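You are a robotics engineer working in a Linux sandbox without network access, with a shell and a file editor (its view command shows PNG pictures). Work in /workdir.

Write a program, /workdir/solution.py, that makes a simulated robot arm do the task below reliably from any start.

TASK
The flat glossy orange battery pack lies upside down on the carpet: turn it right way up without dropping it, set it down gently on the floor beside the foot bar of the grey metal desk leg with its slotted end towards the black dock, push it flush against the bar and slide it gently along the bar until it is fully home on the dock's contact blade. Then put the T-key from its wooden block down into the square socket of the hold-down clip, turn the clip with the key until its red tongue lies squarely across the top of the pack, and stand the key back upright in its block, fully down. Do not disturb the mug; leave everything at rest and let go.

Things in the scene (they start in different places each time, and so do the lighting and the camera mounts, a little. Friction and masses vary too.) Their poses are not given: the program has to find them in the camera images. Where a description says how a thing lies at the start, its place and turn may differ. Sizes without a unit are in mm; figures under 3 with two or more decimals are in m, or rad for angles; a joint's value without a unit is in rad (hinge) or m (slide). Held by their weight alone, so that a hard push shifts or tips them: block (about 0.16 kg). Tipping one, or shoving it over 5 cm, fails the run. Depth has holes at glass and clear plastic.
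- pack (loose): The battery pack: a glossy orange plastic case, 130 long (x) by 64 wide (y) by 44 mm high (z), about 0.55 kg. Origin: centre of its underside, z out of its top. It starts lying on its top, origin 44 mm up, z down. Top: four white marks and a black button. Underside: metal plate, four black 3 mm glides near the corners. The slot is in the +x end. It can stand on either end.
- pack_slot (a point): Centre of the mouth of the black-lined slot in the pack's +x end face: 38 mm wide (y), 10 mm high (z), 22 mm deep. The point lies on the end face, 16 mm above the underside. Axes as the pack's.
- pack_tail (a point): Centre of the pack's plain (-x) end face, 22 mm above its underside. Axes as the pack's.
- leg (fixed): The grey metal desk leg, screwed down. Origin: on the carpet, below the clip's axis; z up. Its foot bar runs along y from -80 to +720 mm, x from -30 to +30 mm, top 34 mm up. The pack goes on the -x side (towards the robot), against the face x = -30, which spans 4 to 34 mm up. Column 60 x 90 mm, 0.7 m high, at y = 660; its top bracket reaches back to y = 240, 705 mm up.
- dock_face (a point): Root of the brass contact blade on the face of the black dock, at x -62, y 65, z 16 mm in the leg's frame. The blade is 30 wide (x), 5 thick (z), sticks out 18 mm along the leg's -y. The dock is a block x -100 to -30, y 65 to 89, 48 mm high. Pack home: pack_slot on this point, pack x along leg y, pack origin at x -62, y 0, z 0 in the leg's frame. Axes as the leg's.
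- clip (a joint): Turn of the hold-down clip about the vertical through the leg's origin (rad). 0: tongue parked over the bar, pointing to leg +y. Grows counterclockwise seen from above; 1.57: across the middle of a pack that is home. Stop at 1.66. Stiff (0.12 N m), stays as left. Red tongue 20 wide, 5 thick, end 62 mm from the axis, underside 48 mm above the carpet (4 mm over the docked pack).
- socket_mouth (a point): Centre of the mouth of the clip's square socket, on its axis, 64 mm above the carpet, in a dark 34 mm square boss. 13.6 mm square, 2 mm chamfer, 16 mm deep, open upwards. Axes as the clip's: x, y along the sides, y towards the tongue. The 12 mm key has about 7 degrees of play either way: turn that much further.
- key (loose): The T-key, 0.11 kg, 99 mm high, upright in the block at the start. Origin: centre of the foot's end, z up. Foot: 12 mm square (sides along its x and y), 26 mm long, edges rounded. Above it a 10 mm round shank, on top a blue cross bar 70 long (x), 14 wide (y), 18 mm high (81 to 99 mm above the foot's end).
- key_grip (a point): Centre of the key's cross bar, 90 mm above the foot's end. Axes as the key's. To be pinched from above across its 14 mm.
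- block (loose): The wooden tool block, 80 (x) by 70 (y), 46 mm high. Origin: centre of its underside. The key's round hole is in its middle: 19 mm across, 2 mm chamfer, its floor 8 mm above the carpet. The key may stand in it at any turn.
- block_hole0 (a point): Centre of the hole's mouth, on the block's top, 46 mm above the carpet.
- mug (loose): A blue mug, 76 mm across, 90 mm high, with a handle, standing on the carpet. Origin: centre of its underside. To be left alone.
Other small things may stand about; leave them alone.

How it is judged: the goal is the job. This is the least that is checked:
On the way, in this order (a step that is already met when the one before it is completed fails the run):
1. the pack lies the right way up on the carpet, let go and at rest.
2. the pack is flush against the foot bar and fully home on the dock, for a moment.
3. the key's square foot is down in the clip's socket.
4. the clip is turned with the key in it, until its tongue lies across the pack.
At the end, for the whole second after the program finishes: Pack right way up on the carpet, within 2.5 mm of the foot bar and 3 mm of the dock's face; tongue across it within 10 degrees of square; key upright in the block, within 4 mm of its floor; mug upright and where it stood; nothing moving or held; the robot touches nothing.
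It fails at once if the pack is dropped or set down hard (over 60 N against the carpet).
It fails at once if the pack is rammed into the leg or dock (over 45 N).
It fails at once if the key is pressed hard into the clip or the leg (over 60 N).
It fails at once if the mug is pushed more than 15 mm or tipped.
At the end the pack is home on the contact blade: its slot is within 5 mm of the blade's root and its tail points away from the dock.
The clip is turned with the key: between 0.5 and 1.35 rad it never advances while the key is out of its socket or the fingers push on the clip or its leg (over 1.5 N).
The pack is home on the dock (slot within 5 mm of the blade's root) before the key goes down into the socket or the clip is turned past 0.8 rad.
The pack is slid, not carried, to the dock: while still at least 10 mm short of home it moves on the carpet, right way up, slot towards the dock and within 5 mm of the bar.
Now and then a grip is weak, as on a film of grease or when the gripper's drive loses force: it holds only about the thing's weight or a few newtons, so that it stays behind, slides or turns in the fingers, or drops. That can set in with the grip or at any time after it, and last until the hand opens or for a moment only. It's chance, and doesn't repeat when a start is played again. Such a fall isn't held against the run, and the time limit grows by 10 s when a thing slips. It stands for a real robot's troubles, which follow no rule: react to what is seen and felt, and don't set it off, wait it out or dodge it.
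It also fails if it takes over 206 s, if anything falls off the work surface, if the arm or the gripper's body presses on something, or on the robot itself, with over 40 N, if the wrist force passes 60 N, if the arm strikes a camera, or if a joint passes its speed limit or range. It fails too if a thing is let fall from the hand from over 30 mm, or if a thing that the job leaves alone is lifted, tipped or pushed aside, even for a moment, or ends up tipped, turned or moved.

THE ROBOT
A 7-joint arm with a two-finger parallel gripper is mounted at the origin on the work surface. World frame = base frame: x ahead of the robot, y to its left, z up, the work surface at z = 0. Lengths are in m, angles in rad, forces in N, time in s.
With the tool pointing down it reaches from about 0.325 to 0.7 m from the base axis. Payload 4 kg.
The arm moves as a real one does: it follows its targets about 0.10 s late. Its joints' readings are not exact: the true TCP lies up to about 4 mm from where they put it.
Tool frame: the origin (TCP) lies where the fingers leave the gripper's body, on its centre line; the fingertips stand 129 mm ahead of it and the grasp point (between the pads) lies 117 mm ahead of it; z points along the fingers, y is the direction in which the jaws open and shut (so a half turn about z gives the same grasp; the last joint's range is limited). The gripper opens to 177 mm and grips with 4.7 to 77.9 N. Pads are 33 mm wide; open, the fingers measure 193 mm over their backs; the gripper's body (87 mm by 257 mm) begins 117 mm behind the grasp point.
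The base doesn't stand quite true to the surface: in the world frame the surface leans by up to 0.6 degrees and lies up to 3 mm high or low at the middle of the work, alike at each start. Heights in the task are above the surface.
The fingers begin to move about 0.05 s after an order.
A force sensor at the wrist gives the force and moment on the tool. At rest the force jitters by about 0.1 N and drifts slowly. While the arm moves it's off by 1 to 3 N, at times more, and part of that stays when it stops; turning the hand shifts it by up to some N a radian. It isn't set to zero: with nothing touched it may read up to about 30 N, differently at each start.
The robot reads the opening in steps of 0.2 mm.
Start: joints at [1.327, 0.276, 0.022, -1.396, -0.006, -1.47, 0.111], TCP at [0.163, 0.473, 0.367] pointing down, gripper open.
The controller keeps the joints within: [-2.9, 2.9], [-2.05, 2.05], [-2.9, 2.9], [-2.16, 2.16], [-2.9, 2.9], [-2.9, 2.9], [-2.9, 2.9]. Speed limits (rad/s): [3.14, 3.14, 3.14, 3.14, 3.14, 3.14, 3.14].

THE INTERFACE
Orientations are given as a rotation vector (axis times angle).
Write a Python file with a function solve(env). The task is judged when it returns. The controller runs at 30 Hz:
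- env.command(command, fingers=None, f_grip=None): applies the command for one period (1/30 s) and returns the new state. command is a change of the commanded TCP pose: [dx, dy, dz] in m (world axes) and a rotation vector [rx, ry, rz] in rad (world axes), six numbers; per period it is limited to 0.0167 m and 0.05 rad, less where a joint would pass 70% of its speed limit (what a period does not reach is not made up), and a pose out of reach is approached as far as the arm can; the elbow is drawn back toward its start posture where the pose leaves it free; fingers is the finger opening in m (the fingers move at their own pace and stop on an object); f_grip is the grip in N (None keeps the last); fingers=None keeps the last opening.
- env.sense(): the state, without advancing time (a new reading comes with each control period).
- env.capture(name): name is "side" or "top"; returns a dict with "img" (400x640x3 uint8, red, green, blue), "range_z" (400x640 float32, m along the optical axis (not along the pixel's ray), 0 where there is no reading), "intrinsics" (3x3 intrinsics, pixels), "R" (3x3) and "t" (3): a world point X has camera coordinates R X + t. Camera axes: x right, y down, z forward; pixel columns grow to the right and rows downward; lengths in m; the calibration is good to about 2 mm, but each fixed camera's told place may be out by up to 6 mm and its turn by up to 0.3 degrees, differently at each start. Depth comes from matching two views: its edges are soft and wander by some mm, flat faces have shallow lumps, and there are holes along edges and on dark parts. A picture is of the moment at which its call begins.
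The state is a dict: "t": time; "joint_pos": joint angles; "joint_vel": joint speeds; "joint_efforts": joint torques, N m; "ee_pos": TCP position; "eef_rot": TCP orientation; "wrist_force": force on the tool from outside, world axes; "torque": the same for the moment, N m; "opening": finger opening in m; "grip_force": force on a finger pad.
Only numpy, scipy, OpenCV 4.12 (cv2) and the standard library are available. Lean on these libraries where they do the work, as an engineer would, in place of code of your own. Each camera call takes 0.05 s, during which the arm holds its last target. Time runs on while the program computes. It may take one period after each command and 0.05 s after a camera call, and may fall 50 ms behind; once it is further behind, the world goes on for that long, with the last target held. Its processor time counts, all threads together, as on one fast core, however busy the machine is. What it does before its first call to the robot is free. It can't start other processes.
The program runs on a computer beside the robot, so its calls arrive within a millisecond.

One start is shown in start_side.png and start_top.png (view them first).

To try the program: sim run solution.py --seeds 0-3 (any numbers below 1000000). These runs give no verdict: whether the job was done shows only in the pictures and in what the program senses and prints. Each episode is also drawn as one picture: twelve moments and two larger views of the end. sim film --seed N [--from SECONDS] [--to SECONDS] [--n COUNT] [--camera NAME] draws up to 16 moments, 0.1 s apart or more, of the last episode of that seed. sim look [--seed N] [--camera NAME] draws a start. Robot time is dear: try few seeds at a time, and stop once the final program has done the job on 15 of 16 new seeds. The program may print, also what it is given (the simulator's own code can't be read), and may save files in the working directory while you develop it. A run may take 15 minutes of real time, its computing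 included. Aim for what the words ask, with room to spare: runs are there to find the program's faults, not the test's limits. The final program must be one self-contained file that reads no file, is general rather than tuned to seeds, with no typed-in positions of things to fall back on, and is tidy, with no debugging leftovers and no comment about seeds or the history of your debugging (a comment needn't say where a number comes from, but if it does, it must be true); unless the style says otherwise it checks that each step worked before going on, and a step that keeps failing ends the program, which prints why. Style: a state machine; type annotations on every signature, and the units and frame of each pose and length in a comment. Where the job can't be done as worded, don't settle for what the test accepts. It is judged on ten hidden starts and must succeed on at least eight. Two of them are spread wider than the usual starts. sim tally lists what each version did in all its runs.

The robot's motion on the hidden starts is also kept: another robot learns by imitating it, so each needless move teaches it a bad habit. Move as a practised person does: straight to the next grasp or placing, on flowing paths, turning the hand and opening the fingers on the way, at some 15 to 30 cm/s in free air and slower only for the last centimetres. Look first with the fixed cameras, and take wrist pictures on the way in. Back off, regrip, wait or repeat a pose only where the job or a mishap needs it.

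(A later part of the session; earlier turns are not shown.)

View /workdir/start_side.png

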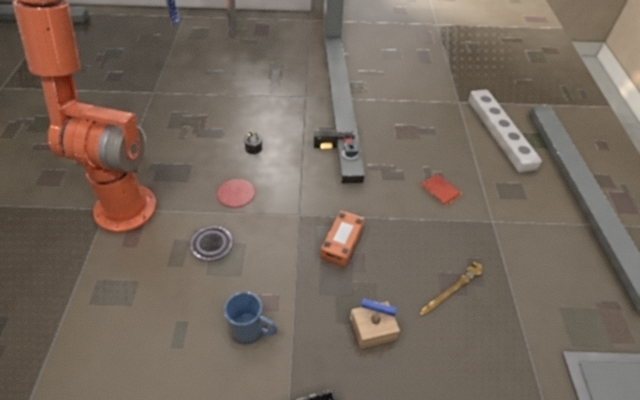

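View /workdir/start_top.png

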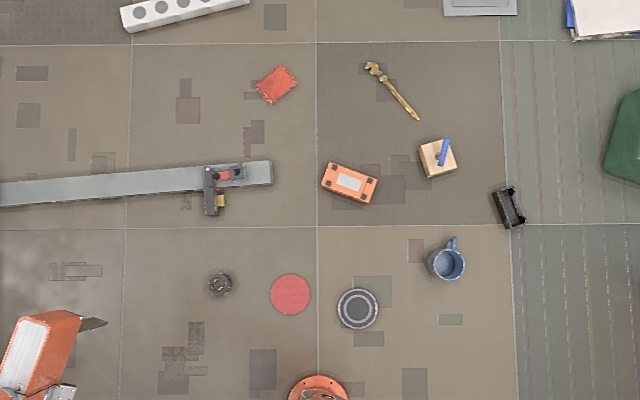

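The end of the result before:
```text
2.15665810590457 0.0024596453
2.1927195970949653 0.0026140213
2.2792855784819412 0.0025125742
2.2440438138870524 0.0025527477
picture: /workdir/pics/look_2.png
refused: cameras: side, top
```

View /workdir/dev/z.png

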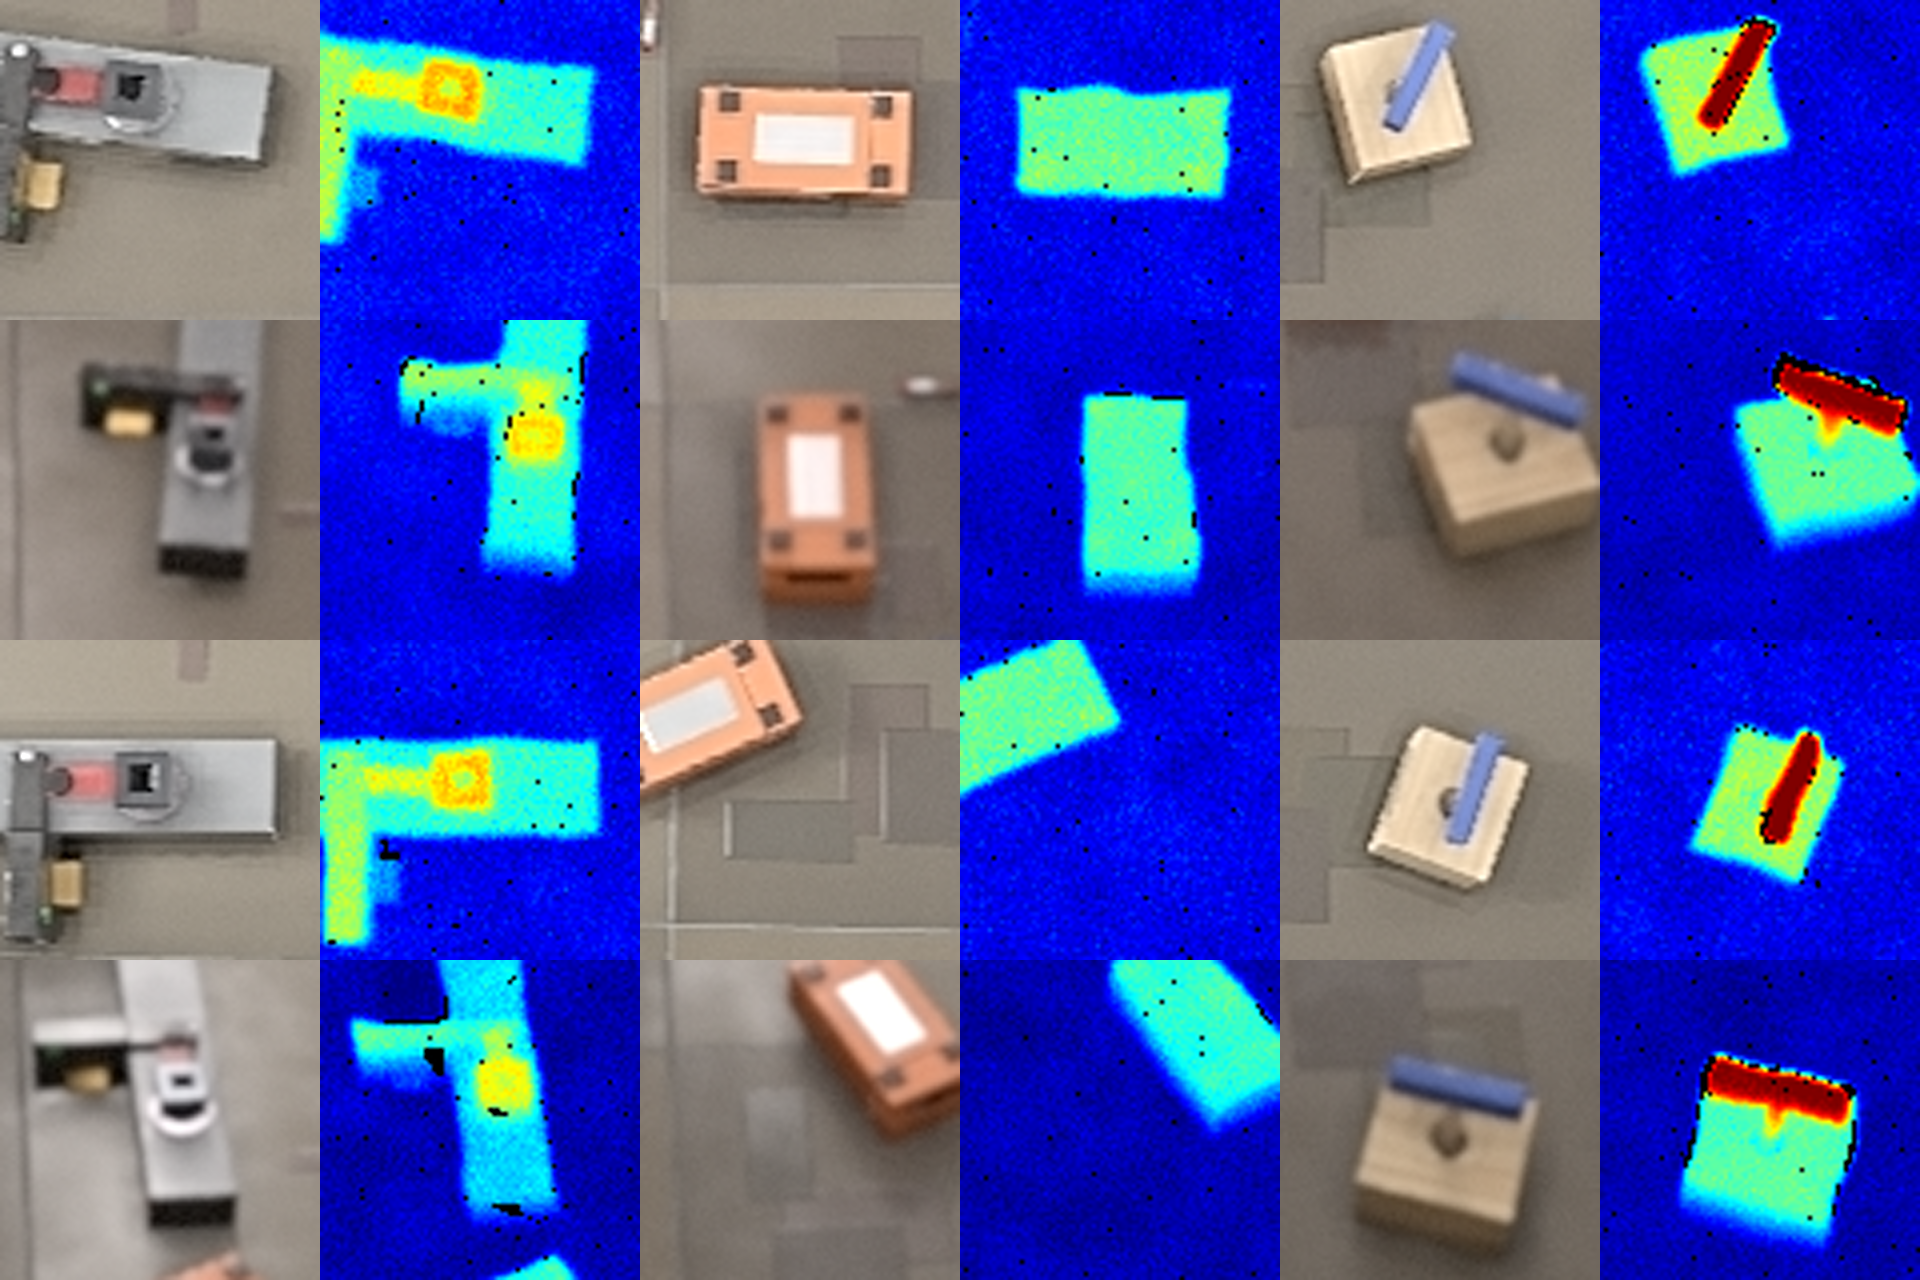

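```bash
cd /workdir; cat > dev/probe.py <<'E'
import numpy as np, pickle
from scipy.spatial.transform import Rotation as Ro
def solve(env):
    s=env.sense(); P=s['ee_pos'].copy(); R=Ro.from_rotvec(s['eef_rot']); log=[]; pics=[]
    def step(p,r,f=None,tag=''):
        nonlocal P,R,s
        s=env.command(np.r_[p-P,(r*R.inv()).as_rotvec()],fingers=f); P,R=p,r
        log.append(dict(s,P=P,R=R.as_rotvec(),tag=tag))
    def go(g,r,T,f=None,tag=''):
        g0=P+R.apply([0,0,.117]); r0=R; w=(r*r0.inv()).as_rotvec(); n=int(T*30)
        for i in range(1,n+1):
            u=i/n; u=u*u*(3-2*u); rr=Ro.from_rotvec(w*u)*r0
            step(g0+(np.array(g)-g0)*u-rr.apply([0,0,.117]),rr,f,tag)
        for i in range(12): step(P,R,f,tag+'h')
        print(tag,np.round((s['ee_pos']-P)*1e3,2),np.round((Ro.from_rotvec(s['eef_rot'])*R.inv()).as_rotvec(),4),s['joint_pos'].round(2),s['wrist_force'].round(2),s['torque'].round(3),s['opening'])
    def ori(yaw,tilt): return Ro.from_euler('z',yaw,degrees=True)*Ro.from_euler('y',tilt,degrees=True)*Ro.from_euler('x',180,degrees=True)
    def pic(): pics.append((dict(s),env.capture('side'),env.capture('top')))
    go([.45,0,.2],ori(90,0),2.5,.09,'a'); pic()
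    go([.45,0,.15],ori(90,55),1.5,.09,'b'); pic()
    go([.45,0,.15],ori(90,-55),2.5,.09,'c'); pic()
    go([.45,-.4,.35],ori(90,-45),2.5,.09,'d'); pic()
    go([.45,-.4,.35],ori(0,0),2,.0,'e'); pic()
    go([.58,-.3,.2],ori(-30,0),1.5,.0,'f'); pic()
    go([.53,.17,.15],ori(0,0),2.5,.014,'g'); pic()
    go([.53,.17,.15],ori(95,0),2,.014,'h'); pic()
    go([.42,.08,.03],ori(90,0),1.5,.0,'i'); pic()
    f0=s['wrist_force'].copy()
    for i in range(200):
        step(P+[0,0,-.0003],R,None,'down')
        if s['wrist_force'][2]-f0[2]>12: break
    for i in range(15): step(P,R,None,'hold')
    for i in range(15): step(P+[0,0,.0003],R,None,'up')
    for l in log[-45:]: print(l['tag'],round(l['P'][2]*1e3-129,2),round(l['ee_pos'][2]*1e3-129,2),(l['wrist_force']-f0).round(2))
    pickle.dump((log,pics),open('/workdir/data/probe.pkl','wb'))
E
sim run dev/probe.py --seeds 0
```

```text
seed 0: stopped at 22.32 s: the force at the wrist passed 60 N (22.32 s)
  peaks (forces smoothed over 0.04 s; joint_speed as a share of its limit): {'wrist_N': 63.51, 'joint_speed': 0.72}
  printed:
    a [ 2.87 -0.55 -0.25] [-0.0015 -0.0006 -0.0022] [ 0.34  0.25 -0.28 -1.59  0.07 -1.31 -1.52] [  3.71   8.4  -14.4 ] [ 0.257 -0.231 -0.094] 0.09
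    b [ 1.8  -1.04  0.57] [-0.0012 -0.0069 -0.0015] [ 0.83  0.65 -0.23 -1.7  -0.61 -1.46 -0.68] [  3.67   7.51 -16.1 ] [ 1.531 -0.22   0.021] 0.09
    c [ 3.   -0.56  0.66] [-0.      0.0003  0.0001] [-0.58  0.59  0.08 -1.56  0.76 -1.58 -2.31] [  3.84   7.96 -11.94] [-1.167 -0.188 -0.211] 0.09
    d [  0.83  51.86 -41.6 ] [0.0369 0.0121 0.0077] [-1.14  1.05  1.87 -0.24 -0.67 -2.58 -1.63] [  9.25  -2.75 -30.55] [-1.521 -1.786  0.586] 0.09
    e [  2.52  55.36 -42.78] [ 0.0255 -0.0387 -0.0079] [-0.95  0.37  0.59 -1.13 -0.17 -1.67 -0.4 ] [  6.3    6.52 -14.09] [ 0.05  -0.106 -0.046] 0.00045
    f [  3.18  54.44 -43.86] [ 0.0026 -0.0475 -0.0068] [-0.49  0.55  0.28 -1.23 -0.14 -1.33  0.31] [  6.11   5.2  -14.02] [ 0.055 -0.028  0.008] 0.00045
    g [  4.    55.15 -43.89] [ 0.0267 -0.0404 -0.005 ] [ 0.32  0.47  0.24 -1.51 -0.12 -1.13  0.59] [  6.46   6.51 -14.03] [ 0.028 -0.118 -0.039] 0.013949999999999999
    h [  3.41  55.95 -43.95] [ 0.0367  0.0306 -0.0016] [ 0.24  0.49  0.35 -1.47 -0.12 -1.21 -1.06] [  3.44   8.46 -14.35] [ 0.198 -0.285 -0.101] 0.013949999999999999
seed 0 drawn, picture: /workdir/pics/film_19_0.png
1 run
```

View /workdir/pics/film_19_0.png

```bash
cd /workdir; sed -i "/'d'); pic/d; s/go(\[.45,-.4,.35\],ori(0,0),2,.0,'e')/go([.45,-.2,.25],ori(0,0),3,.0,'e')/; s/go(\[.42,.08,.03\]/go([.42,.08,.04]/; s/ori(90,0),2.5,.09/ori(90,0),3.2,.09/; s/ori(90,-55),2.5/ori(90,-55),3/" dev/probe.py; sim run dev/probe.py --seeds 0
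```

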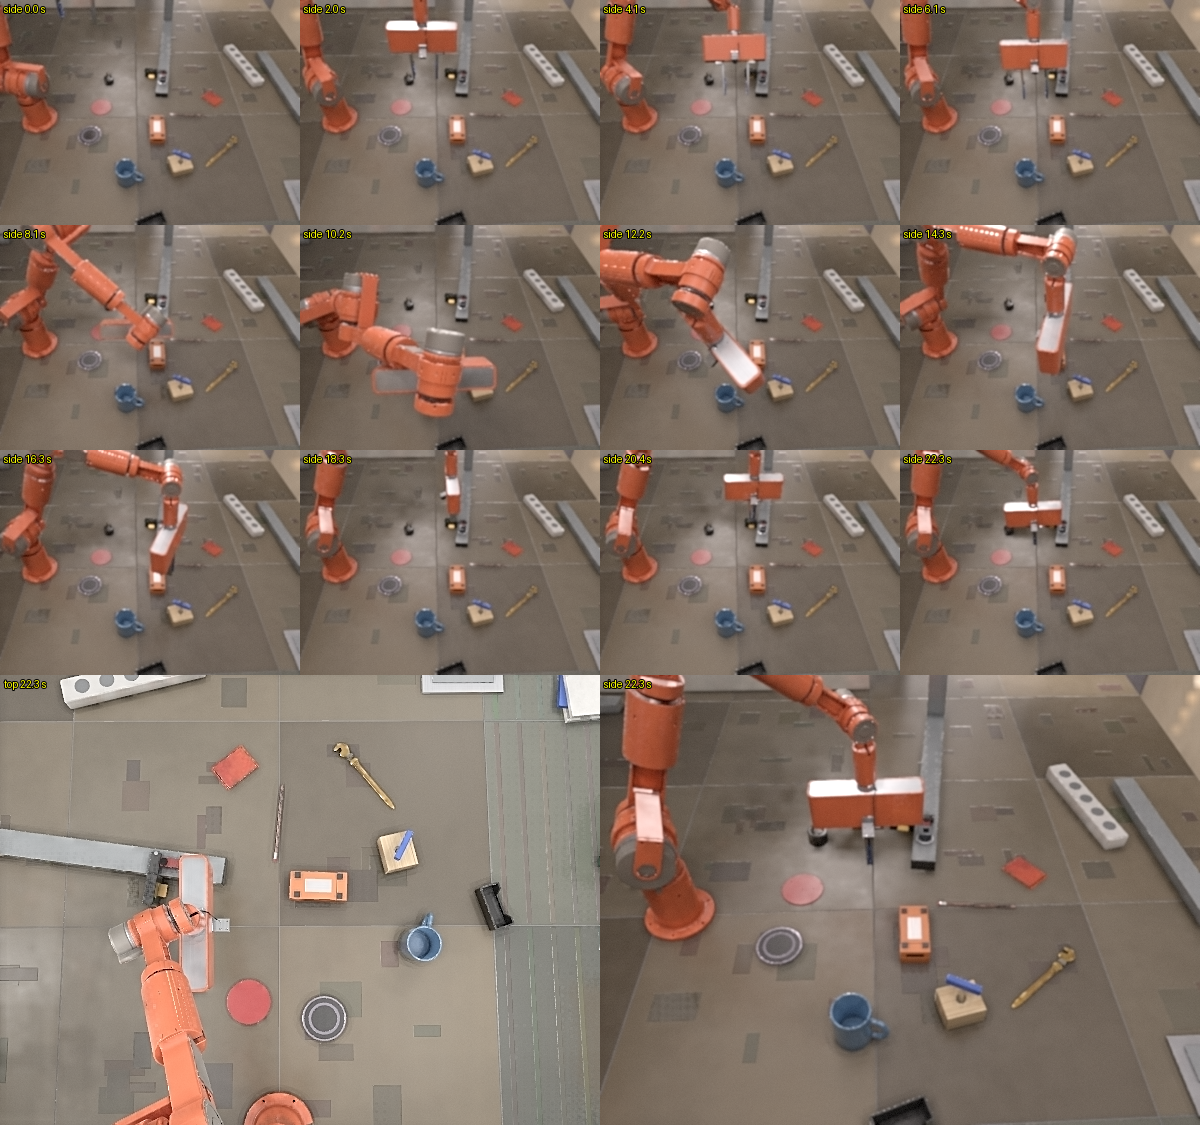

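```text
seed 0: ran (28.0 s)
  peaks (forces smoothed over 0.04 s; joint_speed as a share of its limit): {'wrist_N': 19.85, 'joint_speed': 0.38}
  printed:
    a [ 3.17 -0.87 -0.08] [-0.0016 -0.0012 -0.0031] [ 0.33  0.25 -0.26 -1.59  0.06 -1.31 -1.51] [  3.15   8.75 -14.6 ] [ 0.253 -0.23  -0.094] 0.09
    b [ 1.79 -0.85  0.36] [-0.0008 -0.0066 -0.0013] [ 0.82  0.65 -0.21 -1.71 -0.62 -1.47 -0.67] [  3.5    7.26 -16.1 ] [ 1.52  -0.209  0.027] 0.09
    c [ 2.98 -0.64  0.47] [ 0.0002  0.0009 -0.0003] [-0.59  0.59  0.09 -1.57  0.75 -1.57 -2.31] [  3.41   7.61 -12.04] [-1.16  -0.178 -0.19 ] 0.09
    e [ 2.17 -0.69  0.17] [-0.001   0.0015 -0.0039] [-0.26  0.28 -0.07 -1.4   0.02 -1.47 -0.32] [  6.49   6.74 -14.03] [ 0.082 -0.193 -0.034] 0.00045
    f [ 3.17 -1.32 -0.67] [-0.0003  0.0016 -0.0036] [-0.4   0.67  0.01 -0.92 -0.01 -1.55  0.14] [  6.05   5.48 -14.07] [ 0.06  -0.113 -0.007] 0.00045
    g [ 2.01 -1.59  0.17] [-0.0021  0.0013 -0.0043] [ 0.31  0.43  0.14 -1.44 -0.06 -1.27  0.46] [  6.25   6.28 -14.44] [ 0.084 -0.188 -0.044] 0.013949999999999999
    h [ 1.19 -1.87 -1.05] [-0.0029  0.0013 -0.0025] [ 0.22  0.41  0.27 -1.47 -0.11 -1.27 -1.16] [  3.37   8.34 -14.27] [ 0.282 -0.232 -0.085] 0.013949999999999999
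    i [ 1.43 -1.58  0.99] [-0.0013 -0.0025 -0.0043] [ 0.28  0.31  0.04 -1.97 -0.02 -0.86 -1.24] [  3.63   8.66 -13.8 ] [ 0.263 -0.235 -0.097] 0.00045
    down 0.7 1.71 [ 0.22 -0.47 -0.18]
    down 0.4 1.38 [-0.02 -0.39 -0.34]
    down 0.1 1.1 [-0.04 -0.23 -0.16]
    down -0.2 0.79 [-0.3  -0.05 -0.33]
    down -0.5 0.48 [-0.18 -0.   -0.1 ]
    down -0.8 0.19 [-0.12  0.01 -0.24]
    down -1.1 -0.1 [-0.06  0.08 -0.28]
    down -1.4 -0.41 [ 0.15  0.11 -0.29]
    down -1.7 -0.7 [ 0.12  0.05 -0.31]
    down -2.0 -1.01 [-0.03 -0.14 -0.23]
    down -2.3 -1.32 [-0.02 -0.12  0.92]
    down -2.6 -1.35 [-0.82 -0.1   4.94]
    down -2.9 -1.42 [-1.59 -0.33  8.15]
    down -3.2 -1.48 [-2.14 -0.45 10.71]
    down -3.5 -1.54 [-2.86 -0.37 13.47]
    hold -3.5 -1.56 [-3.5  -0.09 16.25]
    hold -3.5 -1.6 [-3.59 -0.02 17.68]
    hold -3.5 -1.64 [-3.95 -0.05 18.02]
    hold -3.5 -1.63 [-3.7  -0.1  18.29]
    hold -3.5 -1.61 [-3.820e+00  1.000e-02  1.829e+01]
    hold -3.5 -1.64 [-3.74  0.15 18.39]
    hold -3.5 -1.63 [-3.56 -0.11 18.47]
    hold -3.5 -1.62 [-3.72  0.06 18.64]
    hold -3.5 -1.64 [-3.48  0.12 18.6 ]
    hold -3.5 -1.62 [-3.43  0.06 18.87]
    hold -3.5 -1.65 [-3.4   0.04 19.03]
    hold -3.5 -1.65 [-3.4   0.11 19.21]
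    hold -3.5 -1.64 [-3.39  0.17 19.03]
    hold -3.5 -1.65 [-3.31  0.25 19.4 ]
    hold -3.5 -1.65 [-3.32  0.15 19.39]
    up -3.2 -1.63 [-3.05  0.15 19.54]
    up -2.9 -1.64 [-2.77  0.22 18.87]
    up -2.6 -1.64 [-2.42  0.39 18.23]
    up -2.3 -1.64 [-2.11  0.33 17.88]
    up -2.0 -1.6 [-1.93  0.24 17.36]
    up -1.7 -1.61 [-1.63  0.42 16.91]
    up -1.4 -1.61 [-1.39  0.42 16.08]
    up -1.1 -1.57 [-1.54  0.32 15.48]
    up -0.8 -1.55 [-1.76  0.29 14.65]
    up -0.5 -1.55 [-0.93  0.29 12.67]
    up -0.2 -1.5 [-0.43  0.17 10.74]
    up 0.1 -1.45 [-0.21  0.18  9.22]
    up 0.4 -1.46 [-0.07  0.25  7.97]
    up 0.7 -1.42 [0.   0.13 7.21]
    up 1.0 -1.42 [-0.02  0.13  6.26]
seed 0 drawn, picture: /workdir/pics/film_20_0.png
1 run
```

```bash
cd /workdir; cat > dev/plot.py <<'E'
import numpy as np,cv2
def plot(series,fn,t=None,W=1800,H=260):
    ims=[]
    for name,Y in series:
        Y=np.asarray(Y,float); Y=Y.reshape(len(Y),-1); im=np.full((H,W,3),255,np.uint8); lo,hi=Y.min(),Y.max()+1e-9
        tt=np.arange(len(Y))/30 if t is None else np.asarray(t); X=(tt-tt[0])/(tt[-1]-tt[0])*(W-70)+60
        for v in np.linspace(lo,hi,6):
            y=int(H-12-(v-lo)/(hi-lo)*(H-24)); cv2.line(im,(60,y),(W,y),(225,)*3); cv2.putText(im,f'{v:.3g}',(0,y+4),0,.45,(0,0,0))
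        st=max(1,int((tt[-1]-tt[0])/25))
        for s in range(int(tt[0])+1,int(tt[-1])+1,st):
            x=int(np.interp(s,tt,X)); cv2.line(im,(x,0),(x,H),(225,)*3); cv2.putText(im,str(s),(x,H-2),0,.4,(0,0,0))
        for k in range(Y.shape[1]):
            cv2.polylines(im,[np.c_[X,H-12-(Y[:,k]-lo)/(hi-lo)*(H-24)].astype(np.int32)],False,[(0,0,220),(0,160,0),(220,0,0),(0,0,0),(200,0,200),(0,150,200),(150,150,0)][k],1,cv2.LINE_AA)
        cv2.putText(im,name,(70,14),0,.55,(0,0,0)); ims.append(im)
    cv2.imwrite(fn,np.vstack(ims))
E
cat > dev/a1.py <<'E'
import pickle,numpy as np,cv2
from plot import plot
from scipy.spatial.transform import Rotation as Ro
log,pics=pickle.load(open('../data/probe.pkl','rb'))
g=lambda k:np.array([l[k] for l in log])
P,E=g('P'),g('ee_pos')
for d in range(5): print(d,np.std(E[5:]-P[5-d:len(P)-d],axis=0))
d=2
Pd=np.r_[P[:1].repeat(d,0),P[:-d]]; Rd=np.r_[g('R')[:1].repeat(d,0),g('R')[:-d]]
plot([('err',np.clip((E-Pd)*1e3,-6,6)),('roterr',(Ro.from_rotvec(g('eef_rot'))*Ro.from_rotvec(Rd).inv()).as_rotvec()),('F',g('wrist_force')-g('wrist_force')[0]),('T',g('torque')),('P',P),('open',g('opening'))],'z.png')
r=[]
for s,c,_ in pics:
    X=s['ee_pos']+Ro.from_rotvec(s['eef_rot']).apply([0,0,.08]); p=c['intrinsics']@(c['R']@X+c['t']); u,v=p[:2]/p[2]
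    r.append(cv2.resize(cv2.getRectSubPix(c['img'][:,:,::-1].copy(),(120,120),(u,v)),None,fx=4,fy=4,interpolation=cv2.INTER_CUBIC))
cv2.imwrite('z2.png',np.vstack([np.hstack(r[:4]),np.hstack(r[4:8])]))
E
cd dev; python3 a1.py
```

View /workdir/dev/z.png

View /workdir/dev/z2.png

```text
0 [0.00456734 0.00872526 0.00378277]
1 [0.00311225 0.00562774 0.00261426]
2 [0.00176987 0.00261553 0.00150562]
3 [0.00110324 0.00129943 0.00078988]
4 [0.00198613 0.00402842 0.00138217]
```

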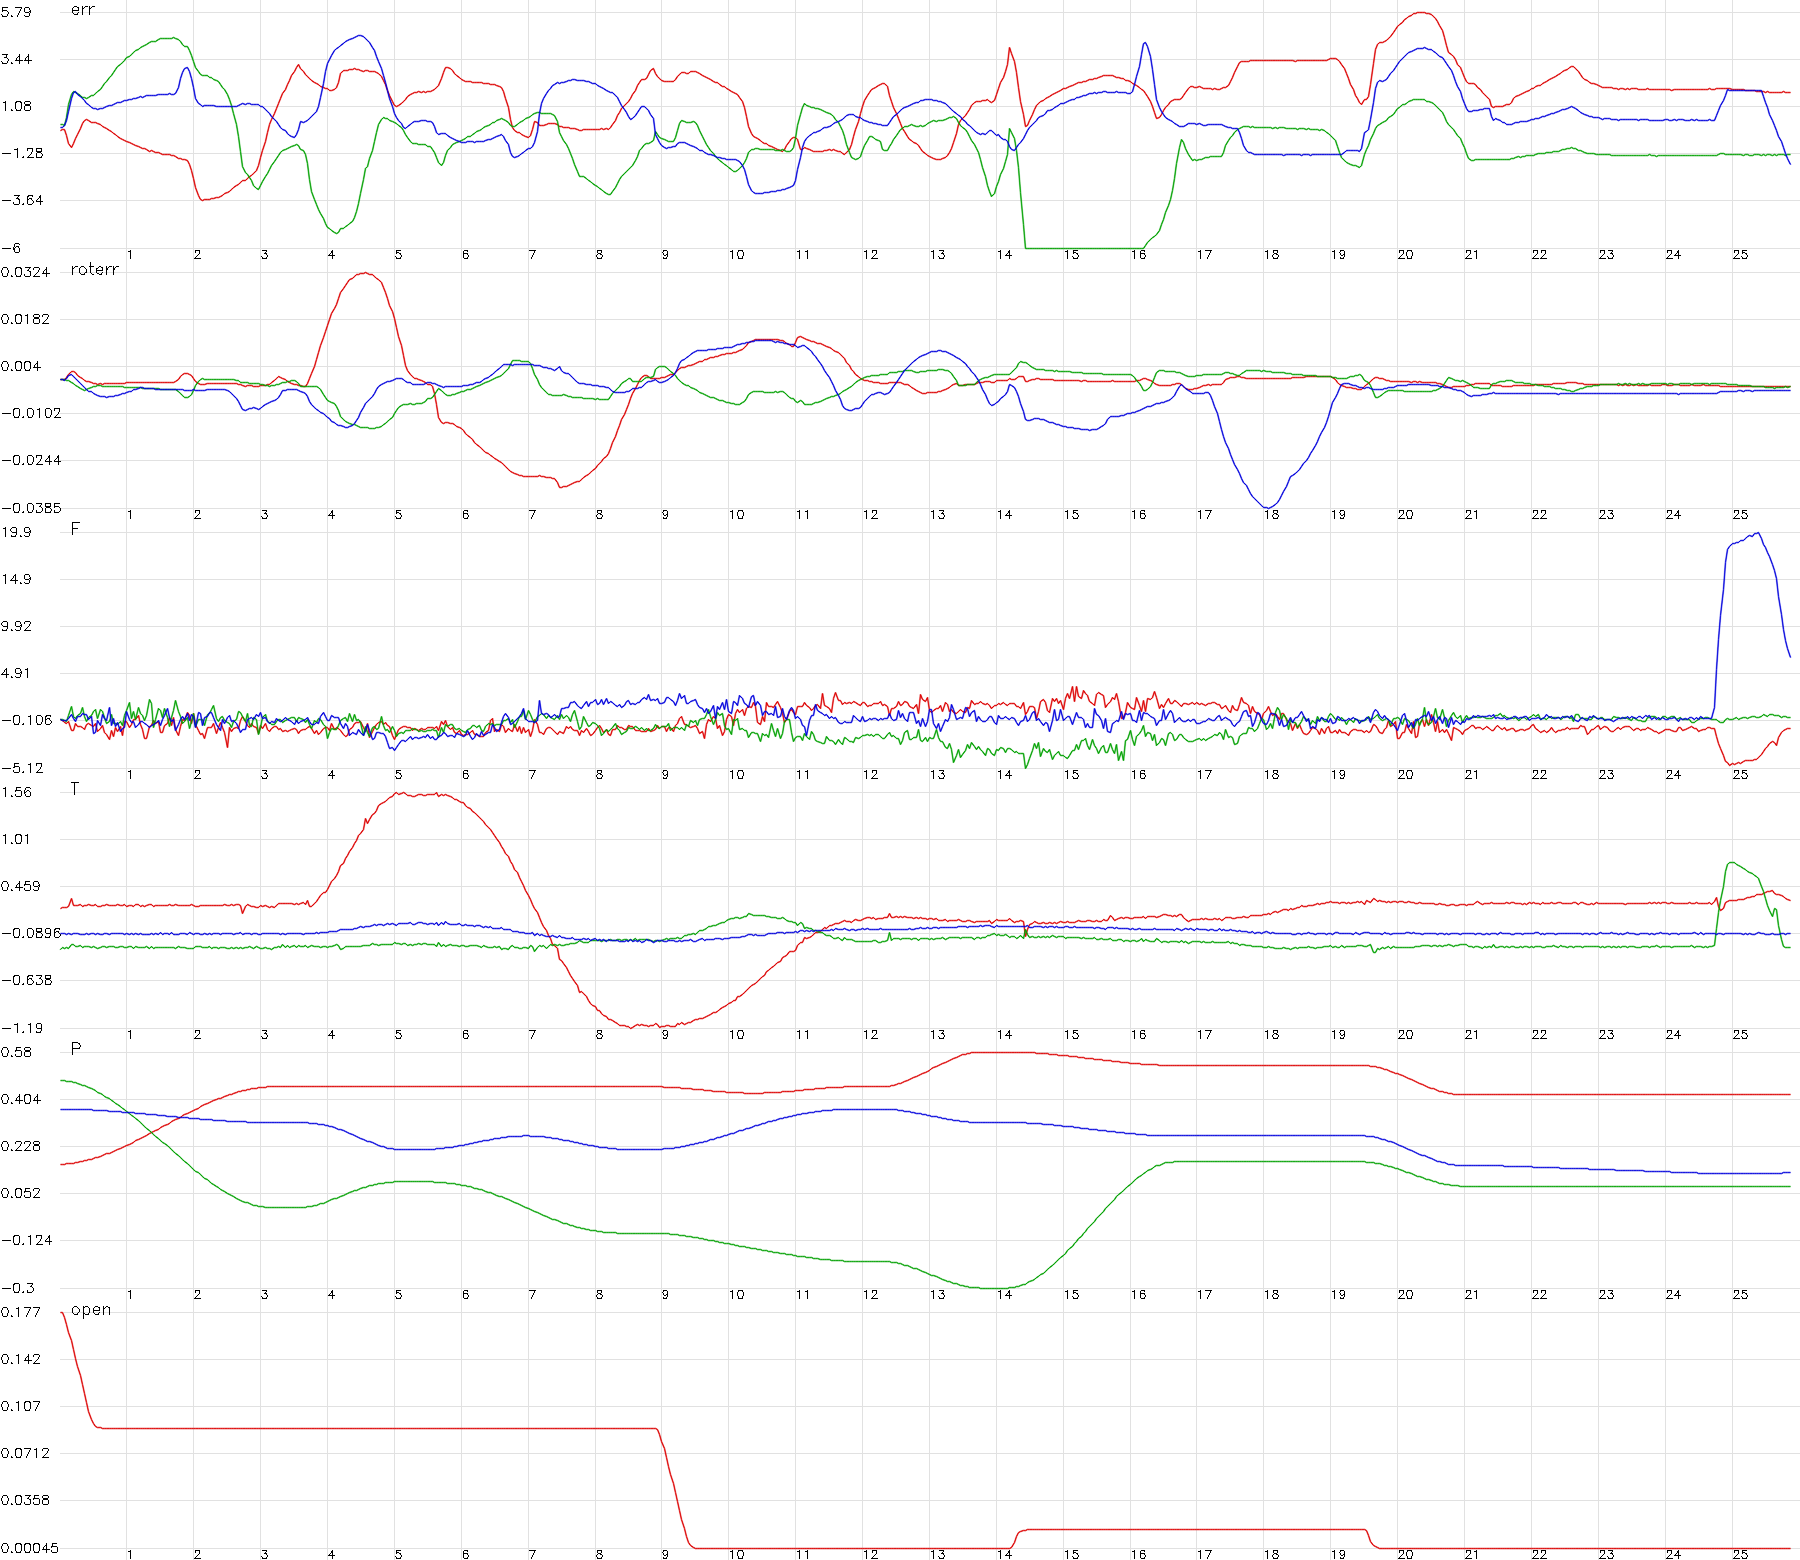

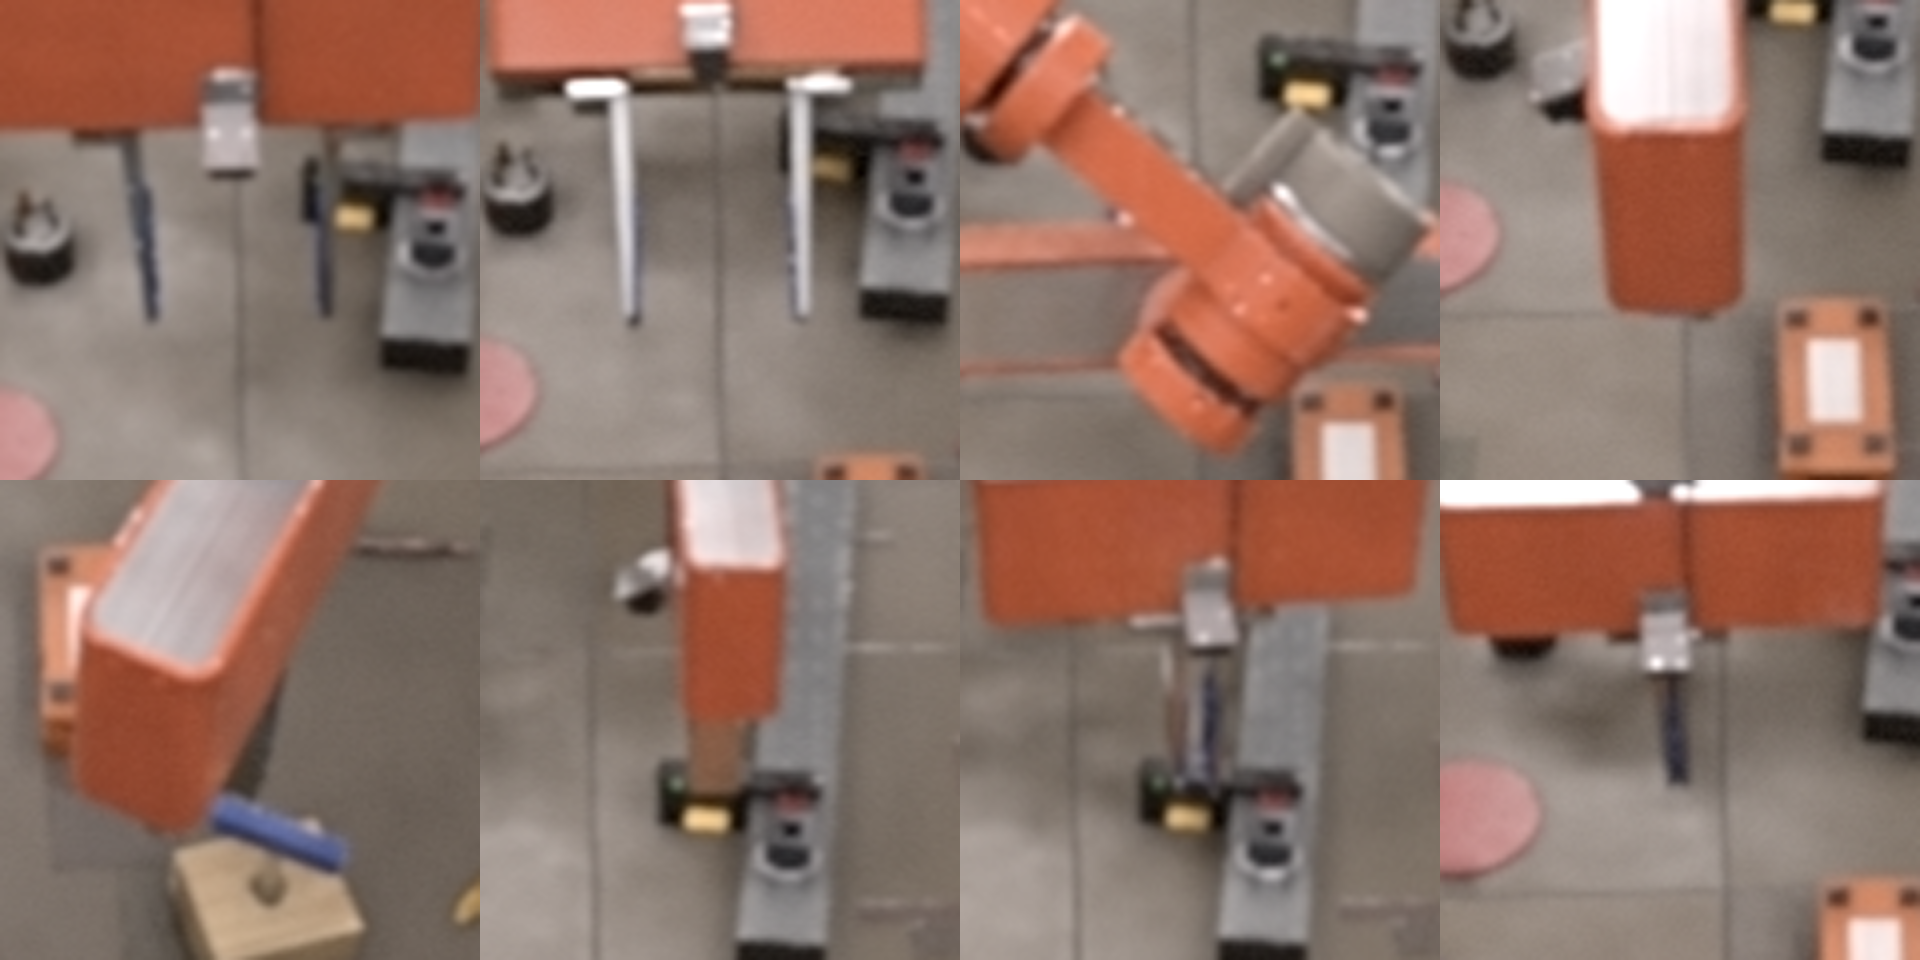

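```bash
cd /workdir/dev; cat > a2.py <<'E'
import pickle,numpy as np,cv2,itertools
from scipy.spatial.transform import Rotation as Ro
from scipy.optimize import least_squares
log,pics=pickle.load(open('../data/probe.pkl','rb'))
g=lambda k:np.array([l[k] for l in log])
Q,E,R=g('joint_pos')[::5],g('ee_pos')[::5],Ro.from_rotvec(g('eef_rot')[::5])
best=[]
for sg in itertools.product([1,-1],repeat=6):
    s=np.r_[1,sg]; r=Ro.identity(len(Q)); Rs=[]
    for i,a in enumerate('zyzyzyz'): r=r*Ro.from_euler(a,(Q[:,i]*s[i])[:,None]); Rs.append(r)
    d=r.inv()*R; m=d.mean(); best.append(((d*m.inv()).magnitude().mean(),s,m.as_rotvec(),Rs))
best.sort(key=lambda b:b[0]); print([b[:3] for b in best[:2]])
Rs=best[0][3]
A=np.concatenate([np.tile(np.eye(3),(len(Q),1,1))[:,:,2:]]+[Rs[i].as_matrix()[:,:,[0,2]] for i in (1,2,3,4,5,6)],axis=2).reshape(-1,13)
x=np.linalg.lstsq(A,E.ravel(),rcond=1e-4)[0]; print(x.round(4),np.std(A@x-E.ravel()))
P,E=g('P'),g('ee_pos')
from scipy.signal import lfilter
for d in (0,1,2,3):
  for a in (.25,.3,.4,.5,.7,1):
    M=lfilter([0]*d+[a],[1,a-1],P-P[0],axis=0)+P[0]; e=(E-M)[:700]
    print(d,a,np.std(e,axis=0).round(4),np.std(np.diff(e,axis=0))*1e3)
print('tq noise',np.std(np.diff(g('torque')[650:720],axis=0),axis=0)/1.4)
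def cloud(c):
    v,u=np.mgrid[:400,:640]; K=c['intrinsics']; z=c['range_z']
    P=np.dstack([(u-K[0,2])/K[0,0]*z,(v-K[1,2])/K[1,1]*z,z]); return (P-c['t'])@c['R']
ims=[]
for s in range(16):
  d=pickle.load(open(f'../data/s{s}.pkl','rb')); o=[]
  for cam in('top','side'):
    W=cloud(d[cam][0]); X=W.reshape(-1,3); X=X[(abs(X[:,0]-.5)<.3)&(abs(X[:,1])<.45)&(abs(X[:,2])<.03)]
    k=np.ones(len(X),bool)
    A=np.c_[X[:,0]-.5,X[:,1],np.ones(len(X))]
    for th in(.012,.007,.007): p=np.linalg.lstsq(A[k],X[k,2],rcond=None)[0]; k=abs(A@p-X[:,2])<th
    o.append((p*1e3).round(1))
    if s<2:
        h=W[...,2]-((W[...,0]-.5)*p[0]+W[...,1]*p[1]+p[2]); h=cv2.medianBlur(h.astype(np.float32),5)
        ims.append(cv2.applyColorMap(np.clip(h*1e3*12+128,0,255).astype(np.uint8),cv2.COLORMAP_JET))
  print(s,*o)
cv2.imwrite('z.png',np.vstack([np.hstack(ims[:2]),np.hstack(ims[2:])]))
E
python3 a2.py
```

View /workdir/dev/z.png

```text
[(np.float64(4.0584124910848643e-16), array([ 1,  1,  1, -1,  1, -1,  1]), array([-5.09444434e-18, -0.00000000e+00,  3.14159265e+00])), (np.float64(0.2351457073207432), array([ 1,  1, -1, -1,  1, -1,  1]), array([-0.0156684 , -0.03791974, -3.09737312]))]
[ 0.2403  0.023   0.2708 -0.0415  0.2708  0.0922  0.1959 -0.0681  0.1959
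 -0.0059  0.1664  0.0464  0.1664] 0.021929389070391783
0 0.25 [0.0012 0.0018 0.0009] 0.17789833529386148
0 0.3 [0.0015 0.002  0.0013] 0.18187454089488161
0 0.4 [0.0025 0.0043 0.0021] 0.2190174006189137
0 0.5 [0.0033 0.0059 0.0027] 0.25410061983964033
0 0.7 [0.0041 0.0078 0.0034] 0.3015643571087129
0 1 [0.0048 0.0092 0.004 ] 0.340247488600892
1 0.25 [0.0021 0.0043 0.0014] 0.20314716874419544
1 0.3 [0.0013 0.0023 0.0009] 0.1738879589451711
1 0.4 [0.0013 0.0015 0.0011] 0.16848920575315238
1 0.5 [0.0019 0.0028 0.0016] 0.18557548203253765
1 0.7 [0.0026 0.0045 0.0022] 0.22033961547248132
1 1 [0.0033 0.0059 0.0027] 0.2535992767005215
2 0.25 [0.0035 0.0074 0.0025] 0.26692439300069193
2 0.3 [0.0025 0.0053 0.0018] 0.21961432861636643
2 0.4 [0.0015 0.0027 0.001 ] 0.17337561486136507
2 0.5 [0.0012 0.0014 0.0008] 0.1601133627940942
2 0.7 [0.0014 0.0016 0.0011] 0.16525112971341877
2 1 [0.0019 0.0027 0.0016] 0.18339271968841178
3 0.25 [0.005  0.0107 0.0037] 0.348494397795578
3 0.3 [0.004  0.0085 0.0029] 0.29509964286546275
3 0.4 [0.0028 0.0058 0.002 ] 0.23086011303272067
3 0.5 [0.0021 0.0042 0.0014] 0.19675378339640195
3 0.7 [0.0014 0.0025 0.0009] 0.16759636971296524
3 1 [0.0012 0.0014 0.0008] 0.15764552779043864
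tq noise [0.00590696 0.00554772 0.00543148]
0 [-0.1  4.4  2.7] [-4.7  6.9 -0.8]
1 [-0.9  8.8 -2.7] [-2.4  3.2 -6.3]
2 [3.4 4.1 3. ] [ 5.4  5.5 -2.2]
3 [-0.4  0.   1.8] [ 1.7 -1.4 -5.2]
4 [-1.6  2.9 -3. ] [-1.9  6.6 -2.1]
5 [ 0.1  3.8 -0.8] [1.6 6.9 1. ]
6 [ 1.5 -0.7 -0.5] [ 4.3  3.3 -0.2]
7 [4.3 2.6 1.3] [0.4 4.  1.3]
8 [-0.1  3.3  2.6] [-1.7  1.6 -2.5]
9 [1.3 3.6 3.1] [-2.3  8.3 -3.9]
10 [-0.4  7.2 -1. ] [-1.7  8.1  5. ]
11 [-2.3  2.6 -2. ] [0.7 6.  6.6]
12 [2.8 6.6 0.3] [ 0.   3.1 -0.2]
13 [4.3 3.9 2.6] [-4.3  4.4  3.8]
14 [0.3 2.4 0.6] [ 1.6  2.2 -5.1]
15 [-2.   6.1 -0.8] [-2.1  3.1 -2.2]
```

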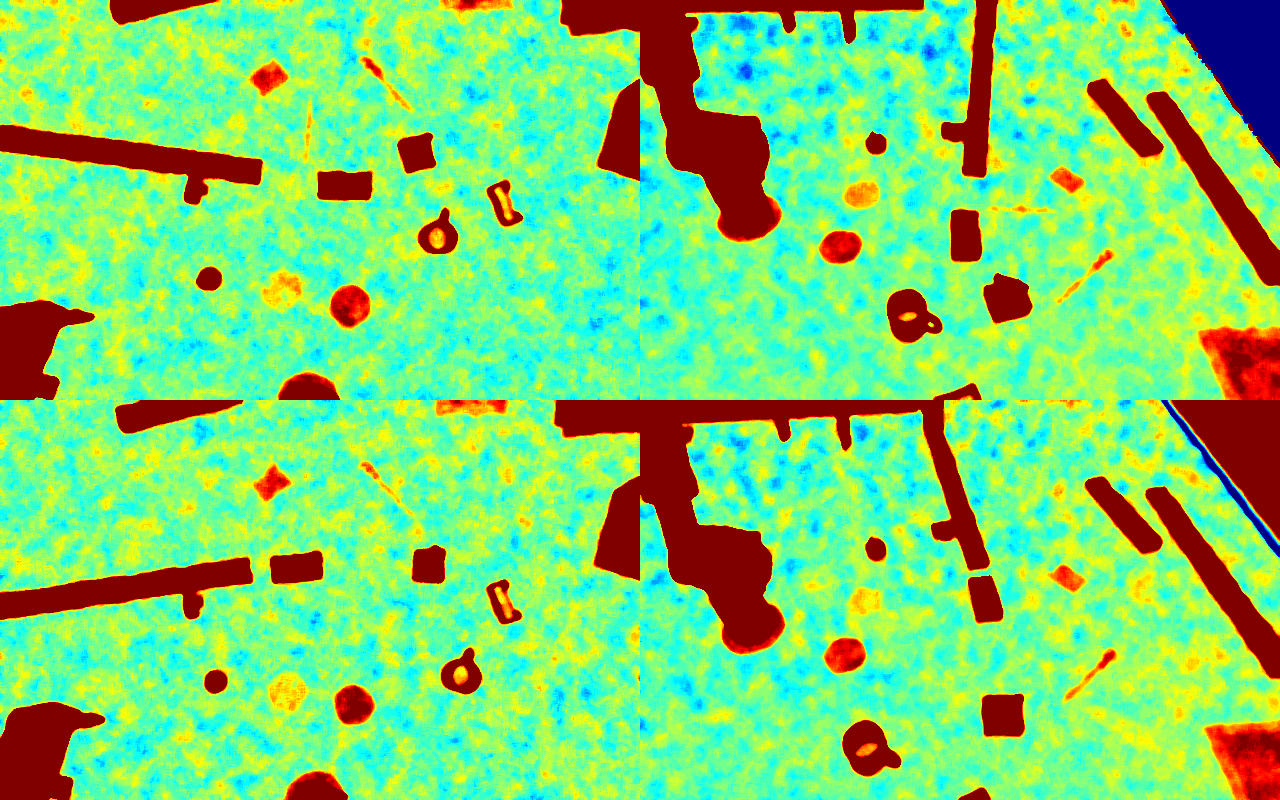

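```bash
cd /workdir/dev; cat > a3.py <<'E'
import pickle,numpy as np
from scipy.spatial.transform import Rotation as Ro
log,pics=pickle.load(open('../data/probe.pkl','rb'))
g=lambda k:np.array([l[k] for l in log])
Q,E=g('joint_pos')[::2],g('ee_pos')[::2]
s=[1,1,1,-1,1,-1,1]; r=Ro.identity(len(Q)); Rs=[r]
for i,a in enumerate('zyzyzyz'): r=r*Ro.from_euler(a,(Q[:,i]*s[i])[:,None]); Rs.append(r)
cols=[(0,2),(0,0),(0,1),(1,0),(1,1),(2,0),(2,2),(3,0),(3,1),(4,0),(4,2),(5,0),(5,1),(6,0),(6,2),(7,0),(7,1)]
A=np.stack([Rs[i].as_matrix()[:,:,j] for i,j in cols],2).reshape(-1,len(cols))
x=np.linalg.lstsq(A,E.ravel(),rcond=1e-7)[0]; print(list(zip(cols,x.round(4).tolist())),np.std(A@x-E.ravel()))
E
python3 a3.py
```

```text
[((0, 2), 0.2339), ((0, 0), 0.0), ((0, 1), -0.0), ((1, 0), -0.0), ((1, 1), 0.0656), ((2, 0), 0.0), ((2, 2), 0.4486), ((3, 0), 0.0), ((3, 1), -0.0658), ((4, 0), 0.0), ((4, 2), 0.3753), ((5, 0), 0.0), ((5, 1), -0.0526), ((6, 0), 0.0), ((6, 2), 0.26), ((7, 0), 0.0), ((7, 1), 0.0)] 2.695862510609245e-16
```

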